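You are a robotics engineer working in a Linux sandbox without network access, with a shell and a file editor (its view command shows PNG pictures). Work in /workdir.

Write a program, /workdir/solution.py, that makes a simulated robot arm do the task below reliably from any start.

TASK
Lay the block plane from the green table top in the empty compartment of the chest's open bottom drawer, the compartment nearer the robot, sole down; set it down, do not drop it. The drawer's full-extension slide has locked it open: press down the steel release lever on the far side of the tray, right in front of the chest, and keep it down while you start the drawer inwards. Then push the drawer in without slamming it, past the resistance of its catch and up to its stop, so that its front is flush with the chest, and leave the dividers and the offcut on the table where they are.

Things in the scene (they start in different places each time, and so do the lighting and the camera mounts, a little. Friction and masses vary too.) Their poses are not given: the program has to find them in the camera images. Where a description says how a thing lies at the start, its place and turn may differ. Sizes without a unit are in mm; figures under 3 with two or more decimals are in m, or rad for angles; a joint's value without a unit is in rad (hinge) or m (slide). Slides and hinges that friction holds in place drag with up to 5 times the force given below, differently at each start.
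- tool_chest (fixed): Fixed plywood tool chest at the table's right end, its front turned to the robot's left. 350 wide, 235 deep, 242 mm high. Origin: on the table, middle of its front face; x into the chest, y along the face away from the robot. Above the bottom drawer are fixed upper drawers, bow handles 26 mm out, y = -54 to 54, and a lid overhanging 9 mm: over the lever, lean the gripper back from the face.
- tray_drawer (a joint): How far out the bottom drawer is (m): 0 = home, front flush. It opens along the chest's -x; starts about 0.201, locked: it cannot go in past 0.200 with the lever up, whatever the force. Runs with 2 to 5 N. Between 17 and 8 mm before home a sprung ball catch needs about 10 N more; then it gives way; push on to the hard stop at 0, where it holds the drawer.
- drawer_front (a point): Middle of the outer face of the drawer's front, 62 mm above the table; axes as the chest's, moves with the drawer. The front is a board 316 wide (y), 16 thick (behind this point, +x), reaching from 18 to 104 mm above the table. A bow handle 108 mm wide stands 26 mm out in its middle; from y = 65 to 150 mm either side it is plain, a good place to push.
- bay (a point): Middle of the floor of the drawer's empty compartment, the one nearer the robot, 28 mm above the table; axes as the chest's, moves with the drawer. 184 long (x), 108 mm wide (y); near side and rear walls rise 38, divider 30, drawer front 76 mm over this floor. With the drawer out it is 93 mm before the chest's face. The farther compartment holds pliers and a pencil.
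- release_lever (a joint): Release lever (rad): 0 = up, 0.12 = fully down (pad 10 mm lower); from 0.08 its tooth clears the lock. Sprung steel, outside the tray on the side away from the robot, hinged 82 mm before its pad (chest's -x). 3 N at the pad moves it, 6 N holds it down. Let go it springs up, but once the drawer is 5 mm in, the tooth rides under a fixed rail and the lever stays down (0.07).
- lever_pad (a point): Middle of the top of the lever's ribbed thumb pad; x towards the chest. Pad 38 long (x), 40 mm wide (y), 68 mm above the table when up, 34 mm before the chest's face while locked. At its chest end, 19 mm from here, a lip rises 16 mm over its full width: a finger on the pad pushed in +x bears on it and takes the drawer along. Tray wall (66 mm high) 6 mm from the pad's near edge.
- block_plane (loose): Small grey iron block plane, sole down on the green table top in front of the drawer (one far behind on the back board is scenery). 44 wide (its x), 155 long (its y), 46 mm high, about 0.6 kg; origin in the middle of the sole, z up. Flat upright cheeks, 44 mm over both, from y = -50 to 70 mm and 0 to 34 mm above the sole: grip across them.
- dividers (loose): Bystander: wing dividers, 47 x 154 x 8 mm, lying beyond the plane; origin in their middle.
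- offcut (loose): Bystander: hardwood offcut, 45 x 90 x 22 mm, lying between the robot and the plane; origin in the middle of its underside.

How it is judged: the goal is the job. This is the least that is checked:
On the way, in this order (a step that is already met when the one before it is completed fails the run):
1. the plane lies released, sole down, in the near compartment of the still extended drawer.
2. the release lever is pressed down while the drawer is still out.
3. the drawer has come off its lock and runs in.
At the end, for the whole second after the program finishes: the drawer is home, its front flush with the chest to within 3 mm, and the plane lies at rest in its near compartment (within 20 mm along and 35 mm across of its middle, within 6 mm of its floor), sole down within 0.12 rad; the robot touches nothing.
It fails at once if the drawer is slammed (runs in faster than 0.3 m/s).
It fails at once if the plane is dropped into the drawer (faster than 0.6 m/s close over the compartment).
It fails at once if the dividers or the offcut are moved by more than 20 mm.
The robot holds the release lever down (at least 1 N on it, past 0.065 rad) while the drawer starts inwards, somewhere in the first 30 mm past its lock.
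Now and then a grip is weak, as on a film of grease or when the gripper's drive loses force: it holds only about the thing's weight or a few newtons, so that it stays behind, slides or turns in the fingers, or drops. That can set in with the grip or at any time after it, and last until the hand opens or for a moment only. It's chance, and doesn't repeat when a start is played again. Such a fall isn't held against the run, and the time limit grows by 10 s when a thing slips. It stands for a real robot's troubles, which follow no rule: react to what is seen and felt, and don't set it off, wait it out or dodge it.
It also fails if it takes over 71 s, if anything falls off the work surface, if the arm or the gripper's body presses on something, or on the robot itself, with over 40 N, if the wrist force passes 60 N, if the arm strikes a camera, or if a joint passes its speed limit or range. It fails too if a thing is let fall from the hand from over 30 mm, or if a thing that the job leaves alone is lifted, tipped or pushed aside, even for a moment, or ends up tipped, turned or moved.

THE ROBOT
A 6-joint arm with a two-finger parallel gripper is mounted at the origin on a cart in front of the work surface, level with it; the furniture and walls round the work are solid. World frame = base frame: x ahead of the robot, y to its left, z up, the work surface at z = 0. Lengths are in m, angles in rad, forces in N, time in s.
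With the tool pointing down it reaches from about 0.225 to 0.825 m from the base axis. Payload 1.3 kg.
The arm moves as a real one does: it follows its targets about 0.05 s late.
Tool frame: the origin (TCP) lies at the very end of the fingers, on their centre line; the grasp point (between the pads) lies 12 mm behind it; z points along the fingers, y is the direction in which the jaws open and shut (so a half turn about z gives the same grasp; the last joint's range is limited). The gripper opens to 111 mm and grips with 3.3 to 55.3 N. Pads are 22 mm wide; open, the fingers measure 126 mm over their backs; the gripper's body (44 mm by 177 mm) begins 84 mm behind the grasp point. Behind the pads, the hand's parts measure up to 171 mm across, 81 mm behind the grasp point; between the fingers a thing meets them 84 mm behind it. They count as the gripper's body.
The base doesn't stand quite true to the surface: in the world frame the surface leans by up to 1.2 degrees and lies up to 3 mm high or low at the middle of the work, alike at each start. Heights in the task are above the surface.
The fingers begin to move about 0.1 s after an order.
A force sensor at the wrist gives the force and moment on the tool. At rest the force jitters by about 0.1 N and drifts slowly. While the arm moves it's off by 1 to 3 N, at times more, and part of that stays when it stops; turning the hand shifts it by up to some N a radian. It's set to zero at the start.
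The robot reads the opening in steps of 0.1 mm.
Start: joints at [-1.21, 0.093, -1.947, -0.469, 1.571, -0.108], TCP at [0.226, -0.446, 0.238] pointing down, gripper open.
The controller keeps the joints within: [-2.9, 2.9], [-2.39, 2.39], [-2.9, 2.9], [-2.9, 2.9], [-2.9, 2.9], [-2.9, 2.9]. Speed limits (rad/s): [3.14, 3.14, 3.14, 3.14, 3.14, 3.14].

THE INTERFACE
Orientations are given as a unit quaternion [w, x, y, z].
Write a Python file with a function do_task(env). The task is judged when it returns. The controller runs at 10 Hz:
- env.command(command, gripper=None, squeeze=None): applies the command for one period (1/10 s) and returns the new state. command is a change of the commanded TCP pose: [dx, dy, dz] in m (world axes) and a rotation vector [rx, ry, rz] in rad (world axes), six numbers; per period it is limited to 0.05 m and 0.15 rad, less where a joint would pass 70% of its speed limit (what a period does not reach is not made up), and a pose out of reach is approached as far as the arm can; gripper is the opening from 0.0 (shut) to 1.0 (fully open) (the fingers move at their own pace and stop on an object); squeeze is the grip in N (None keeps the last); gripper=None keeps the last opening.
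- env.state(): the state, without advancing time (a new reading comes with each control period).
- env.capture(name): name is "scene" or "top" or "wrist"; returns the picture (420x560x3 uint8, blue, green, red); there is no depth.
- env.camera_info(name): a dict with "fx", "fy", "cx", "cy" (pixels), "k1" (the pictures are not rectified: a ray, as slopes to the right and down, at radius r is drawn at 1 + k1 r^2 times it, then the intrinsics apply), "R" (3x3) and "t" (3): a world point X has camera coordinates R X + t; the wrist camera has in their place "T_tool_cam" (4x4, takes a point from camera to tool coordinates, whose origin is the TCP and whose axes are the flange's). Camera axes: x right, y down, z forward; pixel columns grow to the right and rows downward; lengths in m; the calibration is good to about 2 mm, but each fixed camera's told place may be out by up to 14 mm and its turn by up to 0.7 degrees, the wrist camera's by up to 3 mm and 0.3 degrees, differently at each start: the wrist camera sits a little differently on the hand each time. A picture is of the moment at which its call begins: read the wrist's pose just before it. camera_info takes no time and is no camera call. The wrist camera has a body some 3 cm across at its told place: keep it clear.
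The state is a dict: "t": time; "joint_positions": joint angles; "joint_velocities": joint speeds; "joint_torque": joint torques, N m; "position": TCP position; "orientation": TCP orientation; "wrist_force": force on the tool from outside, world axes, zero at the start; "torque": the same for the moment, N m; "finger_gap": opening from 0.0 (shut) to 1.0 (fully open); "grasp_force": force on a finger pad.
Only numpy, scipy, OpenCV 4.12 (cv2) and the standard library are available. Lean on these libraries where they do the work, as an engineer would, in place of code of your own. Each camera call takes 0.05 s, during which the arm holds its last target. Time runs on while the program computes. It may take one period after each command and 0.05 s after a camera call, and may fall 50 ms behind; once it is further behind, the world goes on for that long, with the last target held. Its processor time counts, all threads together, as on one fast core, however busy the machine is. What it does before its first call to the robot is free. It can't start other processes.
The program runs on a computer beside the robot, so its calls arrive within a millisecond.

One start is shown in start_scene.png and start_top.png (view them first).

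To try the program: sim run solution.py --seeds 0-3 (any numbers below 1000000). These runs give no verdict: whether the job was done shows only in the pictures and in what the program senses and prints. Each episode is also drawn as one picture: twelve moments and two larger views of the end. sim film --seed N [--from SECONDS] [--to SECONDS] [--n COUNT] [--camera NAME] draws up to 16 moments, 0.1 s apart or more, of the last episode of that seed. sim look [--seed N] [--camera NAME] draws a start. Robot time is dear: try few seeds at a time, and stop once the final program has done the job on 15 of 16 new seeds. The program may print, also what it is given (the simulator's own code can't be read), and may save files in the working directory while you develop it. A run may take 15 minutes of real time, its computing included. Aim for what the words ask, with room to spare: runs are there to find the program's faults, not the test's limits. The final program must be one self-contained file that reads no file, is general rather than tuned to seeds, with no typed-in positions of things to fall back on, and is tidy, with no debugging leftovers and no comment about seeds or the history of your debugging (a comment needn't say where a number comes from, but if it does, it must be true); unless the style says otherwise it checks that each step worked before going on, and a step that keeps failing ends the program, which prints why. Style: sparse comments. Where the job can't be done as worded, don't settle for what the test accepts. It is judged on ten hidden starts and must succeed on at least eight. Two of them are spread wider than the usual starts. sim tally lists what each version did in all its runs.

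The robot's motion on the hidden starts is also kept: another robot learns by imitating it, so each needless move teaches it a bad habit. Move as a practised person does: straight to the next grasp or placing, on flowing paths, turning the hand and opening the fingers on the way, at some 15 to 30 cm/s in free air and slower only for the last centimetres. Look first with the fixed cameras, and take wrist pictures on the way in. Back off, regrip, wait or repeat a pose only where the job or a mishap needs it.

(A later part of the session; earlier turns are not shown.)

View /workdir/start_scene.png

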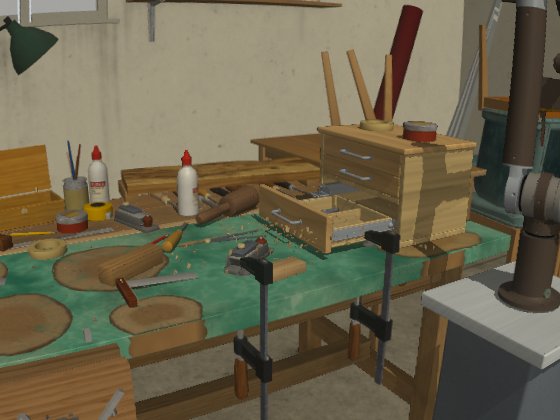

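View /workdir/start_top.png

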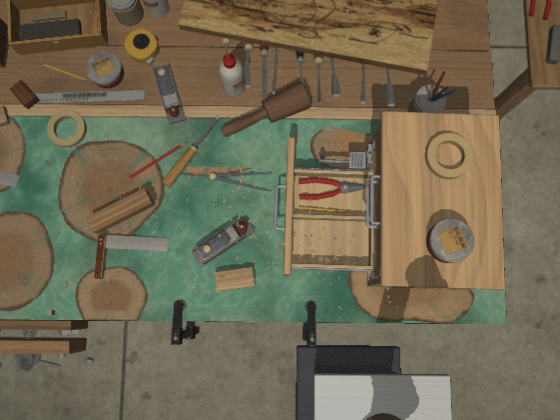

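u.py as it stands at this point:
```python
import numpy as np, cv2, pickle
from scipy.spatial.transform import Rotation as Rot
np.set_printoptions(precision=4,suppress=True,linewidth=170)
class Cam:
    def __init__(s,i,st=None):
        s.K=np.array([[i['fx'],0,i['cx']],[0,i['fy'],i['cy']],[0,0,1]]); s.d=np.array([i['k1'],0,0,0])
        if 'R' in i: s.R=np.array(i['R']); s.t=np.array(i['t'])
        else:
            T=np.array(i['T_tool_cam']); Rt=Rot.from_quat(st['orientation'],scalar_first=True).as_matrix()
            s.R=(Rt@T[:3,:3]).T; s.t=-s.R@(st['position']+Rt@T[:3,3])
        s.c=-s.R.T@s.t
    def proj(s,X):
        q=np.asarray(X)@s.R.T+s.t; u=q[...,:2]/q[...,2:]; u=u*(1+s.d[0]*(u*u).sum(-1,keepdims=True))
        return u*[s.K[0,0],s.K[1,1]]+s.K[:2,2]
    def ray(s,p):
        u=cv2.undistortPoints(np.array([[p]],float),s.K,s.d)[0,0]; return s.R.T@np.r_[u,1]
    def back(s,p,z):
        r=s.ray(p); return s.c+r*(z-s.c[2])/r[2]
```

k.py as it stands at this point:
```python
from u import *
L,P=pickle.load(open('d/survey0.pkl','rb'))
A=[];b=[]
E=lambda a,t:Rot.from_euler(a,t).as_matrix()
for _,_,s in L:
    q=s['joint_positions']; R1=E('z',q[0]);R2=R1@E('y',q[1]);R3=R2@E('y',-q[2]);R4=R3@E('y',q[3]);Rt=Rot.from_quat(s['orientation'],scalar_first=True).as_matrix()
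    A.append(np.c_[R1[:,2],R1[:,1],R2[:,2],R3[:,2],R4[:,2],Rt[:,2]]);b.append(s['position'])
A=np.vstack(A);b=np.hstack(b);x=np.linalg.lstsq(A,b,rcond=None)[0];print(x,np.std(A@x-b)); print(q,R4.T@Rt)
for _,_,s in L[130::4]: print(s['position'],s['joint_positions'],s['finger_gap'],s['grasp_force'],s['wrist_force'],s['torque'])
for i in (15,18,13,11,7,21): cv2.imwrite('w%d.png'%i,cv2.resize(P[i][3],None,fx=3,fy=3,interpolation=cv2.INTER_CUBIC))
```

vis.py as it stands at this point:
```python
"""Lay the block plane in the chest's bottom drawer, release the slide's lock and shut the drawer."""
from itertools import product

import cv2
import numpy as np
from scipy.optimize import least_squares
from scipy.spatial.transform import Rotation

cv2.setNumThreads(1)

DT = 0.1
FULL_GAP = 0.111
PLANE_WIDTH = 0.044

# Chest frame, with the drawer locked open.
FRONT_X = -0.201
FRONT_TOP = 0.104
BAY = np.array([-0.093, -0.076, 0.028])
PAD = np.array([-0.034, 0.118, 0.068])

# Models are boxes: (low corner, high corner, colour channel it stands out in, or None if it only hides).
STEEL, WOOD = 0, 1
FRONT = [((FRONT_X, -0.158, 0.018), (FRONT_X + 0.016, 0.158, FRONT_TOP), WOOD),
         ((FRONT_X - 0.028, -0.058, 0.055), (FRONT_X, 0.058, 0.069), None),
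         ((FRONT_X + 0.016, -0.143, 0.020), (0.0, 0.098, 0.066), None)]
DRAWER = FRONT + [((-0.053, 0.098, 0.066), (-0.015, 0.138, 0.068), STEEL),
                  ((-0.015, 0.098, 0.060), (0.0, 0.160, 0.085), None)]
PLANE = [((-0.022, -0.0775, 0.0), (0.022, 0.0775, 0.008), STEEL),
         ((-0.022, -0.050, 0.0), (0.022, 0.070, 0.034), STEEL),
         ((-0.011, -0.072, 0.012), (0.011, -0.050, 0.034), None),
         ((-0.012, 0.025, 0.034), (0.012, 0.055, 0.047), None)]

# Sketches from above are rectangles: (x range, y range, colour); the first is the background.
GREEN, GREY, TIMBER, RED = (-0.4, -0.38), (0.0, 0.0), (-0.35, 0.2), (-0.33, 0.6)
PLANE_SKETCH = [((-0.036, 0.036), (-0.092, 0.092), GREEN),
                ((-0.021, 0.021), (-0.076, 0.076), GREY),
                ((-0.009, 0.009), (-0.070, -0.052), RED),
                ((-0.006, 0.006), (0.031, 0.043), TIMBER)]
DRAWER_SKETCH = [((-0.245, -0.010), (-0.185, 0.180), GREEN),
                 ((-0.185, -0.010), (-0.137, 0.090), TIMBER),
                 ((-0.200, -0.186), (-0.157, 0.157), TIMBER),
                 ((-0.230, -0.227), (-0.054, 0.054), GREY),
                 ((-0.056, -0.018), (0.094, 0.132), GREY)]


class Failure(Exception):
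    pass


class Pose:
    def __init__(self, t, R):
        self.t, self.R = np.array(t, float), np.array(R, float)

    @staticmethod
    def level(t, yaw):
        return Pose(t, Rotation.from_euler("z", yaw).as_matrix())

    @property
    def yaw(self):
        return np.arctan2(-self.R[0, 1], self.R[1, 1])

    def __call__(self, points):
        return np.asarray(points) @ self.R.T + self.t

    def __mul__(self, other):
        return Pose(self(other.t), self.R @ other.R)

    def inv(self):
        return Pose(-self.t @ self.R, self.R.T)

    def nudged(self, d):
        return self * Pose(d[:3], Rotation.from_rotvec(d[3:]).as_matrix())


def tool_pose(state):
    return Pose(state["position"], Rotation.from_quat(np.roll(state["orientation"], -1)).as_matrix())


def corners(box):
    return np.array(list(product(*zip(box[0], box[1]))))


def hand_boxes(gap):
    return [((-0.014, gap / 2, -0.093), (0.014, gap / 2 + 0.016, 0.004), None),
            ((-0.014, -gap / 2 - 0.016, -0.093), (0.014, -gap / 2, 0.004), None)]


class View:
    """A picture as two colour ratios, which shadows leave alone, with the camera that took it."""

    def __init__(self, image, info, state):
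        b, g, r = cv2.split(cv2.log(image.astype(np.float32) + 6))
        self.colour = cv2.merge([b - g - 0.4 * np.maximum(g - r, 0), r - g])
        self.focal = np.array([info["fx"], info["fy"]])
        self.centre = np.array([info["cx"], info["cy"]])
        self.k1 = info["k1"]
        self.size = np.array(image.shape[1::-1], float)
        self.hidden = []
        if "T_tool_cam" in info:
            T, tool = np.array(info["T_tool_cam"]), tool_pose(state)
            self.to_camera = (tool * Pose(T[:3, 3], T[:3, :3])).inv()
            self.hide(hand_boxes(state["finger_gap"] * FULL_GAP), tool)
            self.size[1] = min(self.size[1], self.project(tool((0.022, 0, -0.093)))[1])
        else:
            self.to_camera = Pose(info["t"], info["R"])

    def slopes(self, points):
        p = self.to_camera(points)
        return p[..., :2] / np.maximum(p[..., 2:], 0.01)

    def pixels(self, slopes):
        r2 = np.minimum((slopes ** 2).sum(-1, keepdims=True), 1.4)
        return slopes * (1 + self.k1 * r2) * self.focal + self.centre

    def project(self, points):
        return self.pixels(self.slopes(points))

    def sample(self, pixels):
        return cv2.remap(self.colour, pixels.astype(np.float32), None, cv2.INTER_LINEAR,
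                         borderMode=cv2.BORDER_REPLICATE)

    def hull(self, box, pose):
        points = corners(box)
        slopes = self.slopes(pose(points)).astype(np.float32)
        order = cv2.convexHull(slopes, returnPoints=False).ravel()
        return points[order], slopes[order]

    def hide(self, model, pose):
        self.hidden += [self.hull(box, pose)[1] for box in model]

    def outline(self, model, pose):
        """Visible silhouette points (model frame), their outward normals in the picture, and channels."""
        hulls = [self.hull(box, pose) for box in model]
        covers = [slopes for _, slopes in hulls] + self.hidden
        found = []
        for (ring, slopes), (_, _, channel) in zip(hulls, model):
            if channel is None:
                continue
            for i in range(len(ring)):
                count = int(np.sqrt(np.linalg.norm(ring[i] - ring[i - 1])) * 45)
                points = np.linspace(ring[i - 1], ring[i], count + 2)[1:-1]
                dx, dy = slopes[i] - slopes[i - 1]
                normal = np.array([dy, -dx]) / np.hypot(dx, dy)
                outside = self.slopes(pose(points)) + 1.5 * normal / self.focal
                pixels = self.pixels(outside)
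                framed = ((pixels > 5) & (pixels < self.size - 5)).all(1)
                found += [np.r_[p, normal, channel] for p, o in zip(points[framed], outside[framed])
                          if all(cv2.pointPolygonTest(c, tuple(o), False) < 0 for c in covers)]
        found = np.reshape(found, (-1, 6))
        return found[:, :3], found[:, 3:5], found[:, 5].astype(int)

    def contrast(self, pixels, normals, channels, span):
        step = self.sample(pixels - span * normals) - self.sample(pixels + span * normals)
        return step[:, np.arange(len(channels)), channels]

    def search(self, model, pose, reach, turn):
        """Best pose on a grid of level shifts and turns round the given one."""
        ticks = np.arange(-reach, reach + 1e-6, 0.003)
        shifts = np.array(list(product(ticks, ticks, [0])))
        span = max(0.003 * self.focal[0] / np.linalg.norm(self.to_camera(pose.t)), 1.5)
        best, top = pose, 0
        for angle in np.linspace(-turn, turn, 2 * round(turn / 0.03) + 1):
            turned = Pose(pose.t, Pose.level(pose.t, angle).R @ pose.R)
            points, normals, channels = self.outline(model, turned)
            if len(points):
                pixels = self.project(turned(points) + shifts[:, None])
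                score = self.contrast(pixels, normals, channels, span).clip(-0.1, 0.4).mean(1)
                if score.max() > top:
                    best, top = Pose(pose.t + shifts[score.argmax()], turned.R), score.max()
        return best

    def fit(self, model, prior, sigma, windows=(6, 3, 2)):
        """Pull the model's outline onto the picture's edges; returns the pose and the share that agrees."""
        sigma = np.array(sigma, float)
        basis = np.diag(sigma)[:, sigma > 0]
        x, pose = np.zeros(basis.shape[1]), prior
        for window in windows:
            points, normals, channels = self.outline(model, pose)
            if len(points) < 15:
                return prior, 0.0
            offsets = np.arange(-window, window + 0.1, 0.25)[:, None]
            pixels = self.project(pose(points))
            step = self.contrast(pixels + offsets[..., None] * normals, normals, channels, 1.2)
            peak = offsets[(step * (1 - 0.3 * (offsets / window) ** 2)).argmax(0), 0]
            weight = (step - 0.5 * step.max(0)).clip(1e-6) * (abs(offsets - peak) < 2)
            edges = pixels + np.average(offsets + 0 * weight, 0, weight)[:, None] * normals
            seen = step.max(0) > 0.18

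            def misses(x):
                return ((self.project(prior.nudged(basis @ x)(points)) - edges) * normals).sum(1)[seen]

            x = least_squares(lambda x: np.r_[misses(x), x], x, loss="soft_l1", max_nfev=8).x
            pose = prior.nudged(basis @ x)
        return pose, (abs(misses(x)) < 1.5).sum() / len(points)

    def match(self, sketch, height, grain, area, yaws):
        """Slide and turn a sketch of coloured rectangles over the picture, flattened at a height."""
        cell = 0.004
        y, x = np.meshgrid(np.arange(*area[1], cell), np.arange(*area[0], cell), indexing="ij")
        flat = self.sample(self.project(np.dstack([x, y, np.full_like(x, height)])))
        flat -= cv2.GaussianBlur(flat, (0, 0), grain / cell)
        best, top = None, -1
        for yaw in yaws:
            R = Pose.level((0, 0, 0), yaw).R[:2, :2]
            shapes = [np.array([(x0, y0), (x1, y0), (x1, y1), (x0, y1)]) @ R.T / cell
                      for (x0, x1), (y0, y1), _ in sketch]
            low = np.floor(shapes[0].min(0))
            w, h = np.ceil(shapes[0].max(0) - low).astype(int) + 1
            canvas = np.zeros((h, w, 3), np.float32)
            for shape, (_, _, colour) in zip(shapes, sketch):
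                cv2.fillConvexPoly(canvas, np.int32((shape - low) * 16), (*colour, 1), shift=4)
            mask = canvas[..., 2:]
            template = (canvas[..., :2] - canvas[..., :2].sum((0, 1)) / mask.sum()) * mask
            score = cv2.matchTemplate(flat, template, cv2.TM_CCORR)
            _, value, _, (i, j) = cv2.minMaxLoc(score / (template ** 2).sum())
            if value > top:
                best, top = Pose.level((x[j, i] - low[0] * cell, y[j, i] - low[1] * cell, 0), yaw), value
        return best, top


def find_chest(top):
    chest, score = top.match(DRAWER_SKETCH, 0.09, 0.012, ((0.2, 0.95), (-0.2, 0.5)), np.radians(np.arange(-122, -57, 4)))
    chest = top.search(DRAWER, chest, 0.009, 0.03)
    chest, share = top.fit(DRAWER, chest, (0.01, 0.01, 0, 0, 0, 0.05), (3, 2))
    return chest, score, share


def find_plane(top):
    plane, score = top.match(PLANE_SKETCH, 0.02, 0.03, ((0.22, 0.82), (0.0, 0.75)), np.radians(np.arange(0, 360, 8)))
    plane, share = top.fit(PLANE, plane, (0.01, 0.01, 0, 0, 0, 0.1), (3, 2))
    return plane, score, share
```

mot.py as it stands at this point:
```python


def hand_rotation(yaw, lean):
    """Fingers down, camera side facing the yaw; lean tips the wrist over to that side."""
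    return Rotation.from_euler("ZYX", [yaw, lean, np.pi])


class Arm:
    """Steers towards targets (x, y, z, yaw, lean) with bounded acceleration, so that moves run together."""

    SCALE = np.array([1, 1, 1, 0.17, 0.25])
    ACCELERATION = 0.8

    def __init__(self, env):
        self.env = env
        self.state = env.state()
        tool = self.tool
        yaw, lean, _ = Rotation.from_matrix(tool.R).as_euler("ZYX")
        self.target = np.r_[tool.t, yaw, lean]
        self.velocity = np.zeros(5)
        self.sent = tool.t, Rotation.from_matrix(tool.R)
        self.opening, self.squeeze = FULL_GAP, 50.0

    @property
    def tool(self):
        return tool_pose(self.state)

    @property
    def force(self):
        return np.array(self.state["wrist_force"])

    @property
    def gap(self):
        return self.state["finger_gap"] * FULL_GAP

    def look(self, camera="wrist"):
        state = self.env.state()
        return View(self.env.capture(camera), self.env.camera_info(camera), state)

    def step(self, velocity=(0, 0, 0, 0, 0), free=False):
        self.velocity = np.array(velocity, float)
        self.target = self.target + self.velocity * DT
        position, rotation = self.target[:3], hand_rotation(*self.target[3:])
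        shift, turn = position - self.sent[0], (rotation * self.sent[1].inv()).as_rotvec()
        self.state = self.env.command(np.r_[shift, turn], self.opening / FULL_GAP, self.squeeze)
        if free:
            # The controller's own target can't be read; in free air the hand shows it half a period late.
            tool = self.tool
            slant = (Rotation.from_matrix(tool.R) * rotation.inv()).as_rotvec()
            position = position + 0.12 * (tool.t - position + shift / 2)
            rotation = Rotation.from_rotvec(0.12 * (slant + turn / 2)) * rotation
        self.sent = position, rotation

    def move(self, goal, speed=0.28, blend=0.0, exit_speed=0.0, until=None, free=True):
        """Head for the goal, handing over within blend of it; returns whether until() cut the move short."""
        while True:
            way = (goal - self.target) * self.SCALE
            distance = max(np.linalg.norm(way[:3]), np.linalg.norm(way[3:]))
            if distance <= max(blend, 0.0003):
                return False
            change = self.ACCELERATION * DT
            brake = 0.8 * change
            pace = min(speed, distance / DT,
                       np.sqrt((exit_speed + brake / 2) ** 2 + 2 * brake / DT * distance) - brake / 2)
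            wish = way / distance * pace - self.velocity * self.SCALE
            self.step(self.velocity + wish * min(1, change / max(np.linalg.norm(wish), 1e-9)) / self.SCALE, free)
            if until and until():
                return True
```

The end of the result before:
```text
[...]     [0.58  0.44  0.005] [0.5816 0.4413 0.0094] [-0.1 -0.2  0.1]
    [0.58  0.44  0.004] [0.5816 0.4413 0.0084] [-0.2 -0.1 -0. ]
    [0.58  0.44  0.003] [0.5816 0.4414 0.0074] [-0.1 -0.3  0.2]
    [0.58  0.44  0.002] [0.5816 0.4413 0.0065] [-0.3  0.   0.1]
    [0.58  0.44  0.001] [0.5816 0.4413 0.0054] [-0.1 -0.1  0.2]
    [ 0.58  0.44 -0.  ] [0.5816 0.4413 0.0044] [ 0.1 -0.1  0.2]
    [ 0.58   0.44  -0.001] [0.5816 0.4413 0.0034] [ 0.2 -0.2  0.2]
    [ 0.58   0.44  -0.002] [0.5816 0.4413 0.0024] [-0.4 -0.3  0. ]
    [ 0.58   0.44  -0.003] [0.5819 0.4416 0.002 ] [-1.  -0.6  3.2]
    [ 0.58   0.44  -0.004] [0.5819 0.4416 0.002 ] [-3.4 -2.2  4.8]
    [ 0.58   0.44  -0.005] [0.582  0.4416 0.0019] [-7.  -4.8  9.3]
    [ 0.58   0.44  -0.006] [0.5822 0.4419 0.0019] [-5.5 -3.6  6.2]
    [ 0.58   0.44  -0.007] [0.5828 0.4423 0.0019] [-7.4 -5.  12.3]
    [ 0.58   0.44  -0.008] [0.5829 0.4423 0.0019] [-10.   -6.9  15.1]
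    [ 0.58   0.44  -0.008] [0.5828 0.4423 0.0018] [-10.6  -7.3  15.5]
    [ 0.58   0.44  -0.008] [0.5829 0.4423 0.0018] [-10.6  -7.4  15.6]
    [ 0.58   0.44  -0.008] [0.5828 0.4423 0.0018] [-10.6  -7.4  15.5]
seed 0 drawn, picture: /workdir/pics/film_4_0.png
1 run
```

```bash
cd /workdir; python3 - <<'E'
from u import *
L,P=pickle.load(open('d/survey0.pkl','rb'))
c=np.array([l[0] for l in L[8:]]);m=np.array([l[2]['position'] for l in L[8:]]);d=np.diff(c,axis=0)
for k in range(3):
    A=np.c_[d[1:,k],d[:-1,k],np.ones(len(d)-1)];x=np.linalg.lstsq(A,(m-c)[2:,k],rcond=None)[0];print(x,np.std(A@x-(m-c)[2:,k]))
v=open('vis.py').read(); v=v[:v.index('\n\ndef find_chest')]
m=open('mot.py').read()
a=m.index("        if free:");b=m.index("        self.sent = position, rotation")
m=m[:a]+'''        if free:
            # The controller's own target can't be read: filter it from the hand, which trails it in free air.
            self.doubt += 0.0002 ** 2
            gain = self.doubt / (self.doubt + (0.001 + 0.4 * np.linalg.norm(shift) + 0.05 * jolt) ** 2)
            self.doubt *= 1 - gain
            slant = (Rotation.from_matrix(self.tool.R) * rotation.inv()).as_rotvec()
            position = position + gain * (self.tool.t - position + self.LAG * shift)
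            rotation = Rotation.from_rotvec(gain * (slant + self.LAG * turn)) * rotation
'''+m[b:]
m=m.replace("    ACCELERATION = 0.8\n","    ACCELERATION = 0.8\n    LAG = 0.55\n").replace("        self.opening, self.sq","        self.doubt = 0.005 ** 2\n        self.opening, self.sq")
m=m.replace("        self.velocity = np.array(velocity, float)\n","        jolt = np.linalg.norm((velocity - self.velocity) * self.SCALE)\n        self.velocity = np.array(velocity, float)\n")
open('base.py','w').write(v+m)
E
cat > job.py <<'E'


def wrap(angle, period=2 * np.pi):
    return (angle + period / 2) % period - period / 2


def knob_first(view, plane):
    """The plane's outline is nearly symmetric; its red knob tells the ends apart."""
    ends = np.array([[(x, sign * y, 0.03) for x in (-0.006, 0, 0.006) for y in (0.055, 0.061, 0.067)]
                     for sign in (-1, 1)])
    toe, heel = view.sample(view.project(plane(ends)))[..., WOOD].mean(1)
    return plane if toe >= heel else plane.nudged((0, 0, 0, 0, 0, np.pi))


class Job:
    def __init__(self, env):
        self.arm = Arm(env)
        self.chest = self.plane = None

    def at(self, x, y, z, lean=0.0):
        """Arm target in the chest's frame, the camera turned away from the chest."""
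        return np.r_[self.chest((x, y, z)), self.chest.yaw + np.pi, lean]

    def here(self):
        return self.chest.inv()(self.arm.tool.t)

    def survey(self):
        top = self.arm.look("top")
        chest, _ = top.match(DRAWER_SKETCH, 0.09, 0.012, ((0.2, 0.95), (-0.2, 0.5)), np.radians(np.arange(-122, -57, 4)))
        self.chest, share = top.fit(DRAWER, top.search(DRAWER, chest, 0.036, 0.06), (0.01, 0.01, 0, 0, 0, 0.05), (3, 2))
        log("top chest", self.chest, share)
        plane, score = top.match(PLANE_SKETCH, 0.02, 0.03, ((0.22, 0.82), (0.0, 0.75)), np.radians(np.arange(0, 360, 8)))
        self.plane, share = top.fit(PLANE, knob_first(top, plane), (0.01, 0.01, 0, 0, 0, 0.1), (3, 2))
        log("top plane", self.plane, share, score)

    def over_plane(self, height, near_yaw):
        yaw = near_yaw + wrap(self.plane.yaw + np.pi / 2 - near_yaw, np.pi)
        return np.r_[self.plane((0, 0.004, height)), yaw, 0]

    def fly_in(self):
        arm = self.arm
        start, end = arm.target, self.over_plane(0.13, np.radians(65))
        route = np.array([start, self.at(0.27, -0.21, 0.325), self.at(0.0, -0.10, 0.325), self.at(-0.17, -0.06, 0.25), end])
        run = np.r_[0, np.linalg.norm(np.diff(route[:, :3], axis=0), axis=1).cumsum()]
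        route[:, 3] = np.interp(run, (0, run[-1] - 0.05), (start[3], end[3]))
        for goal in route[1:4]:
            arm.move(goal, blend=0.06, exit_speed=0.2)
        view = arm.look()
        chest, share = view.fit(DRAWER, view.search(DRAWER, self.chest, 0.042, 0.06), (0.01, 0.01, 0.003, 0, 0, 0.03))
        log("chest", chest, share)
        self.plane.t[:2] += (chest((FRONT_X, 0, 0)) - self.chest((FRONT_X, 0, 0)))[:2]
        self.chest = chest
        return end[3]

    def refine_plane(self, reach):
        view = self.arm.look()
        guess = knob_first(view, view.search(PLANE, self.plane, reach, 0.03))
        plane, share = view.fit(PLANE, guess, (0.01, 0.01, 0.003, 0, 0, 0.08))
        log("plane", plane, share)
        if share > 0.5:
            self.plane = plane
        return share > 0.5

    def grasp(self, yaw):
        arm = self.arm
        arm.opening, arm.squeeze = 0.07, 50.0
        arm.move(self.over_plane(0.13, yaw), blend=0.05, exit_speed=0.1)
        self.refine_plane(0.024)
        arm.move(self.over_plane(0.13, yaw), blend=0.03)
        arm.move(self.over_plane(0.06, yaw), blend=0.02)
        self.refine_plane(0.006)
        body = self.chest.inv()(self.plane(corners(((-0.089, -0.022, 0), (0.089, 0.03, 0)))))
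        height = 0.018 if body[:, 0].max() > FRONT_X - 0.008 else 0.008
        arm.move(self.over_plane(height, yaw), speed=0.12)
        arm.step(free=True)
        self.tare = arm.force
        arm.opening = 0.0
        for _ in range(12):
            gap = arm.gap
            arm.step()
            if arm.state["grasp_force"] > 2 and gap - arm.gap < 0.0005:
                break
        self.held = arm.tool.inv() * self.plane
        log("held", self.held, arm.gap, arm.state["grasp_force"], height)

    def lost(self):
        return abs(self.arm.gap - PLANE_WIDTH) > 0.004

    def carry(self):
        arm = self.arm
        h = self.held.t[2]
        lift = arm.target + (0, 0, 0.135, 0, 0)
        if arm.move(lift, blend=0.04, until=self.lost, free=False):
            raise Failure("lost")
        if arm.move(self.at(BAY[0], BAY[1] - 0.014, 0.128 + h), blend=0.015, until=self.lost, free=False):
            raise Failure("lost")
        view, tool = arm.look(), arm.tool
        plane, share = view.fit(PLANE, tool * self.held, (0.002, 0.01, 0.005, 0.1, 0, 0.02))
        held = tool.inv() * plane
        log("in hand", held, share, Rotation.from_matrix(self.held.R.T @ held.R).as_rotvec(), arm.force - self.tare)
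        view.hide(PLANE, plane)
        chest, share = view.fit(DRAWER, self.chest, (0.003, 0.003, 0.001, 0, 0, 0.005))
        log("chest", chest, share)
        dx = (self.chest.inv()(tool(self.held.t)) - self.here())[0]
        load = arm.force[2]
        touch = lambda: arm.force[2] - load > 5
        arm.move(self.at(BAY[0] - dx, BAY[1] - 0.010, 0.10 + h), speed=0.12, blend=0.015, free=False)
        arm.move(self.at(BAY[0] - dx, BAY[1] - 0.002, BAY[2] + h + 0.007), speed=0.15, exit_speed=0.02, free=False)
        load = arm.force[2]
        log(arm.move(self.at(BAY[0] - dx, BAY[1] - 0.002, BAY[2] + h - 0.01), speed=0.018, until=touch, free=False), self.here() - (0, 0, h))
        arm.opening = 0.064
        while arm.gap < 0.052:
            arm.step()
        arm.move(self.at(BAY[0], BAY[1], 0.12), blend=0.03)
        arm.opening, arm.squeeze = 0.0, 20.0
        arm.move(self.at(-0.06, 0.05, 0.125, 0.35), blend=0.06, exit_speed=0.2)
        view = arm.look()
        plane, share = view.fit(PLANE, view.search(PLANE, Pose(self.chest(BAY), plane.R), 0.015, 0.03), (0.01, 0.01, 0.005, 0.05, 0.05, 0.05))
        log("placed", self.chest.inv() * plane, share, plane.R[2])
        chest, share = view.fit(DRAWER, self.chest, (0.003, 0.003, 0.001, 0, 0, 0.005))
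        log("chest", chest, share)

    def unlock(self):
        arm, lean = self.arm, 0.5
        x, z = PAD[0] + 0.003, PAD[2] + 0.011 * np.sin(lean)
        arm.move(self.at(x - 0.005, PAD[1] + 0.002, z + 0.03, lean), blend=0.015)
        arm.move(self.at(x, PAD[1] + 0.002, z + 0.006, lean), speed=0.1, exit_speed=0.02)
        tare = arm.force
        log(arm.move(self.at(x, PAD[1] + 0.002, z - 0.02, lean), speed=0.02, until=lambda: arm.force[2] - tare[2] > 10, free=False), self.here(), z)
        inward = self.chest.R[:, 0]
        log(arm.move(arm.target + np.r_[0.018 * inward, 0, 0], speed=0.03, until=lambda: (tare - arm.force) @ inward > 38, free=False), self.here())

    def shut(self):
        arm, lean, y, z = self.arm, 0.75, 0.105, 0.074
        tip = 0.011 * np.cos(lean)
        inward = self.chest.R[:, 0]
        arm.move(self.at(-0.06, PAD[1], 0.135, 0.55), blend=0.03, free=False)
        arm.move(self.at(FRONT_X - 0.03, y, 0.135, lean), blend=0.025)
        arm.move(self.at(FRONT_X - 0.025, y, z, lean), blend=0.012)
        tare = arm.force
        push = lambda: (tare - arm.force) @ inward
        arm.move(self.at(FRONT_X + 0.025 - tip, y, z, lean), speed=0.05, exit_speed=0.05, until=lambda: push() > 38, free=False)
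        arm.move(self.at(-0.025 - tip, y, z, lean), speed=0.15, exit_speed=0.03, until=lambda: push() > 40, free=False)
        drag = push()
        arm.move(self.at(-0.003 - tip, y, z, lean), speed=0.03, exit_speed=0.015, until=lambda: push() > 45, free=False)
        arm.move(self.at(0.02 - tip, y, z, lean), speed=0.015, until=lambda: push() > min(drag + 18, 45), free=False)
        log("home", self.here()[0] + tip, drag, push())
        arm.move(self.at(-0.05, y, z + 0.02, lean), speed=0.15, free=False)
        arm.step()


def do_task(env):
    job = Job(env)
    try:
        job.survey()
        job.grasp(job.fly_in())
        job.carry()
        job.unlock()
        job.shut()
    except Failure as why:
        print("Stopped:", why)
E
cat > dev.py <<'E'


import pickle as _pk, time as _tm
np.set_printoptions(precision=4,suppress=True,linewidth=170)
class _Rec:
    def __init__(s,e): s.e=e;s.L=[];s.P=[];s.t=0
    def state(s): return s.e.state()
    def camera_info(s,n): return s.e.camera_info(n)
    def capture(s,n):
        st=s.e.state();im=s.e.capture(n);s.P.append((n,st,s.e.camera_info(n),im));return im
    def command(s,c,g=None,q=None):
        st=s.e.command(c,g,q);s.L.append((c,g,st));s.t=st['t'];return st
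def log(*a):
    print('%.1f'%_E.t,*[('%s %.3f'%(x.t,x.yaw) if isinstance(x,Pose) else '%.4f'%x if isinstance(x,float) else x) for x in a])
_do=do_task
def do_task(env):
    global _E
    _E=_Rec(env)
    try: _do(_E)
    finally:
        for n in ('wrist','top','scene'): _E.capture(n)
        f='d/r%d.pkl'%(_tm.time_ns()//1000%10**10);_pk.dump((_E.L,_E.P),open(f,'wb'));print('REC',f)
E
cat > run.sh <<'E'
#!/bin/bash
cat base.py job.py $2 dev.py > trial.py; sim run trial.py --seeds $1 > out.txt
awk '/^seed [0-9]+:/{s=$2;sub(":","",s)} /REC/{system("mv "$2" d/run"s".pkl")}' out.txt; grep -v REC out.txt
E
chmod +x run.sh; ./run.sh 0-3
```

```text
[-0.5397 -0.0178 -0.0014] 0.0015446242454819298
[-1.0788  0.5985 -0.0055] 0.0019075185479417295
[-0.8664  0.1306  0.0097] 0.002107393259890916
seed 0: ran (20.44 s, 0.19 s of it while the program computed)
  peaks (forces smoothed over 0.04 s; joint_speed as a share of its limit): {'wrist_N': 27.49, 'joint_speed': 0.34}
  printed:
    0.0 top chest [0.5121 0.0087 0.    ] -1.696 0.9600
    0.0 top plane [0.4797 0.313  0.    ] 1.120 0.9151 0.5788
    2.7 chest [0.5069 0.0083 0.0013] -1.685 0.9815
    3.5 plane [ 0.4725  0.3117 -0.0016] 1.129 0.9756
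    3.9 plane [ 0.4732  0.312  -0.0012] 1.129 0.8814
    5.2 held [-0.0016  0.0008  0.0209] -1.578 0.0427 49.9901 0.0180
    6.7 in hand [-0.0006  0.0006  0.0252] -1.575 0.8158 [ 0.0093 -0.     -0.0026] [-3.8797 -0.9867 -6.4082]
    6.7 chest [0.5068 0.0081 0.0011] -1.685 0.9310
    8.6 True [-0.0967 -0.0748  0.0254]
    9.7 placed [-0.0961 -0.0746  0.0298] 1.618 0.9231 [-0.0866 -0.0049  0.9962]
    9.7 chest [0.5063 0.0083 0.0039] -1.686 0.9250
    11.7 True [-0.0299  0.1216  0.0652] 0.0733
    12.3 False [-0.0231  0.1219  0.0645]
    18.3 home 0.0003 2.4258 17.6086
seed 1: ran (20.91 s, 0.26 s of it while the program computed)
  peaks (forces smoothed over 0.04 s; joint_speed as a share of its limit): {'wrist_N': 22.39, 'joint_speed': 0.62}
  printed:
    0.0 top chest [0.5605 0.0041 0.    ] -1.470 0.9733
    0.0 top plane [0.448 0.321 0.   ] 1.270 0.8491 0.5719
    2.8 chest [ 0.5726 -0.0094  0.0004] -1.456 1.0000
    3.6 plane [ 0.456   0.3073 -0.0106] 1.272 0.9011
    4.0 plane [ 0.4563  0.3061 -0.0076] 1.268 0.8286
    5.4 held [ 0.0059 -0.0015  0.0082] 1.569 0.0435 50.9825 0.0080
    7.4 in hand [ 0.0072 -0.002   0.0073] 1.564 0.9778 [-0.1012  0.      0.0055] [-5.3011  3.0224 -6.8787]
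    7.4 chest [ 0.5692 -0.0139  0.0003] -1.459 0.9286
    9.1 True [-0.0863 -0.0784  0.0212]
    10.2 placed [-0.0923 -0.0812  0.0239] -1.692 0.9551 [ 0.0303 -0.0317  0.999 ]
    10.2 chest [ 0.5695 -0.0144  0.0036] -1.460 0.9565
    12.2 True [-0.0296  0.1207  0.0677] 0.0733
    12.8 False [-0.0254  0.1212  0.0674]
    18.8 home 0.0062 3.4243 8.6084
seed 2: ran (7.92 s, 0.27 s of it while the program computed)
  peaks (forces smoothed over 0.04 s; joint_speed as a share of its limit): {'wrist_N': 6.96, 'joint_speed': 0.43}
  printed:
    0.0 top chest [ 0.5507 -0.0349  0.    ] -1.670 0.7333
    0.0 top plane [0.4985 0.5116 0.    ] -2.875 0.9659 0.5519
    2.7 chest [ 0.5374 -0.0376  0.0014] -1.668 0.8627
    4.2 plane [ 0.4862  0.5049 -0.0006] -2.871 1.0000
    4.7 plane [ 0.4867  0.5037 -0.0062] -2.873 0.9851
    6.1 held [0.006  0.0006 0.008 ] 1.570 0.0434 50.0000 0.0080
    Stopped: lost
seed 3: stopped at 16.25 s: the force at the wrist passed 60 N (16.25 s, 0.2 s of it while the program computed)
  peaks (forces smoothed over 0.04 s; joint_speed as a share of its limit): {'wrist_N': 60.01, 'joint_speed': 0.59}
  printed:
    0.0 top chest [0.4943 0.0521 0.    ] -1.548 0.9605
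    0.0 top plane [0.5523 0.3388 0.    ] 1.855 0.8774 0.5040
    2.9 chest [0.4918 0.0639 0.0007] -1.552 0.9688
    3.6 plane [0.5503 0.3503 0.0011] 1.855 0.8485
    4.2 plane [ 0.5505  0.3502 -0.0048] 1.854 0.8429
    5.4 held [ 0.0052 -0.0003  0.0184] 1.571 0.0427 49.9794 0.0180
    7.1 in hand [ 0.006  -0.0001  0.0183] 1.573 0.9796 [-0.1116  0.     -0.0018] [ 0.4722 -1.03   -6.5057]
    7.1 chest [0.4918 0.0629 0.0022] -1.553 0.9211
    8.9 True [-0.0879 -0.0762  0.0214]
    10.1 placed [-0.0927 -0.078   0.0226] -1.582 0.8989 [ 0.0136 -0.038   0.9992]
    10.1 chest [0.4913 0.0634 0.0039] -1.551 0.8750
    12.1 True [-0.0293  0.121   0.0655] 0.0733
    12.7 False [-0.0289  0.1214  0.0646]
    16.2 home -0.1977 41.1167 45.5038
seed 0 drawn, picture: /workdir/pics/film_8_0.png
seed 1 drawn, picture: /workdir/pics/film_8_1.png
seed 2 drawn, picture: /workdir/pics/film_8_2.png
seed 3 drawn, picture: /workdir/pics/film_8_3.png
4 run
```

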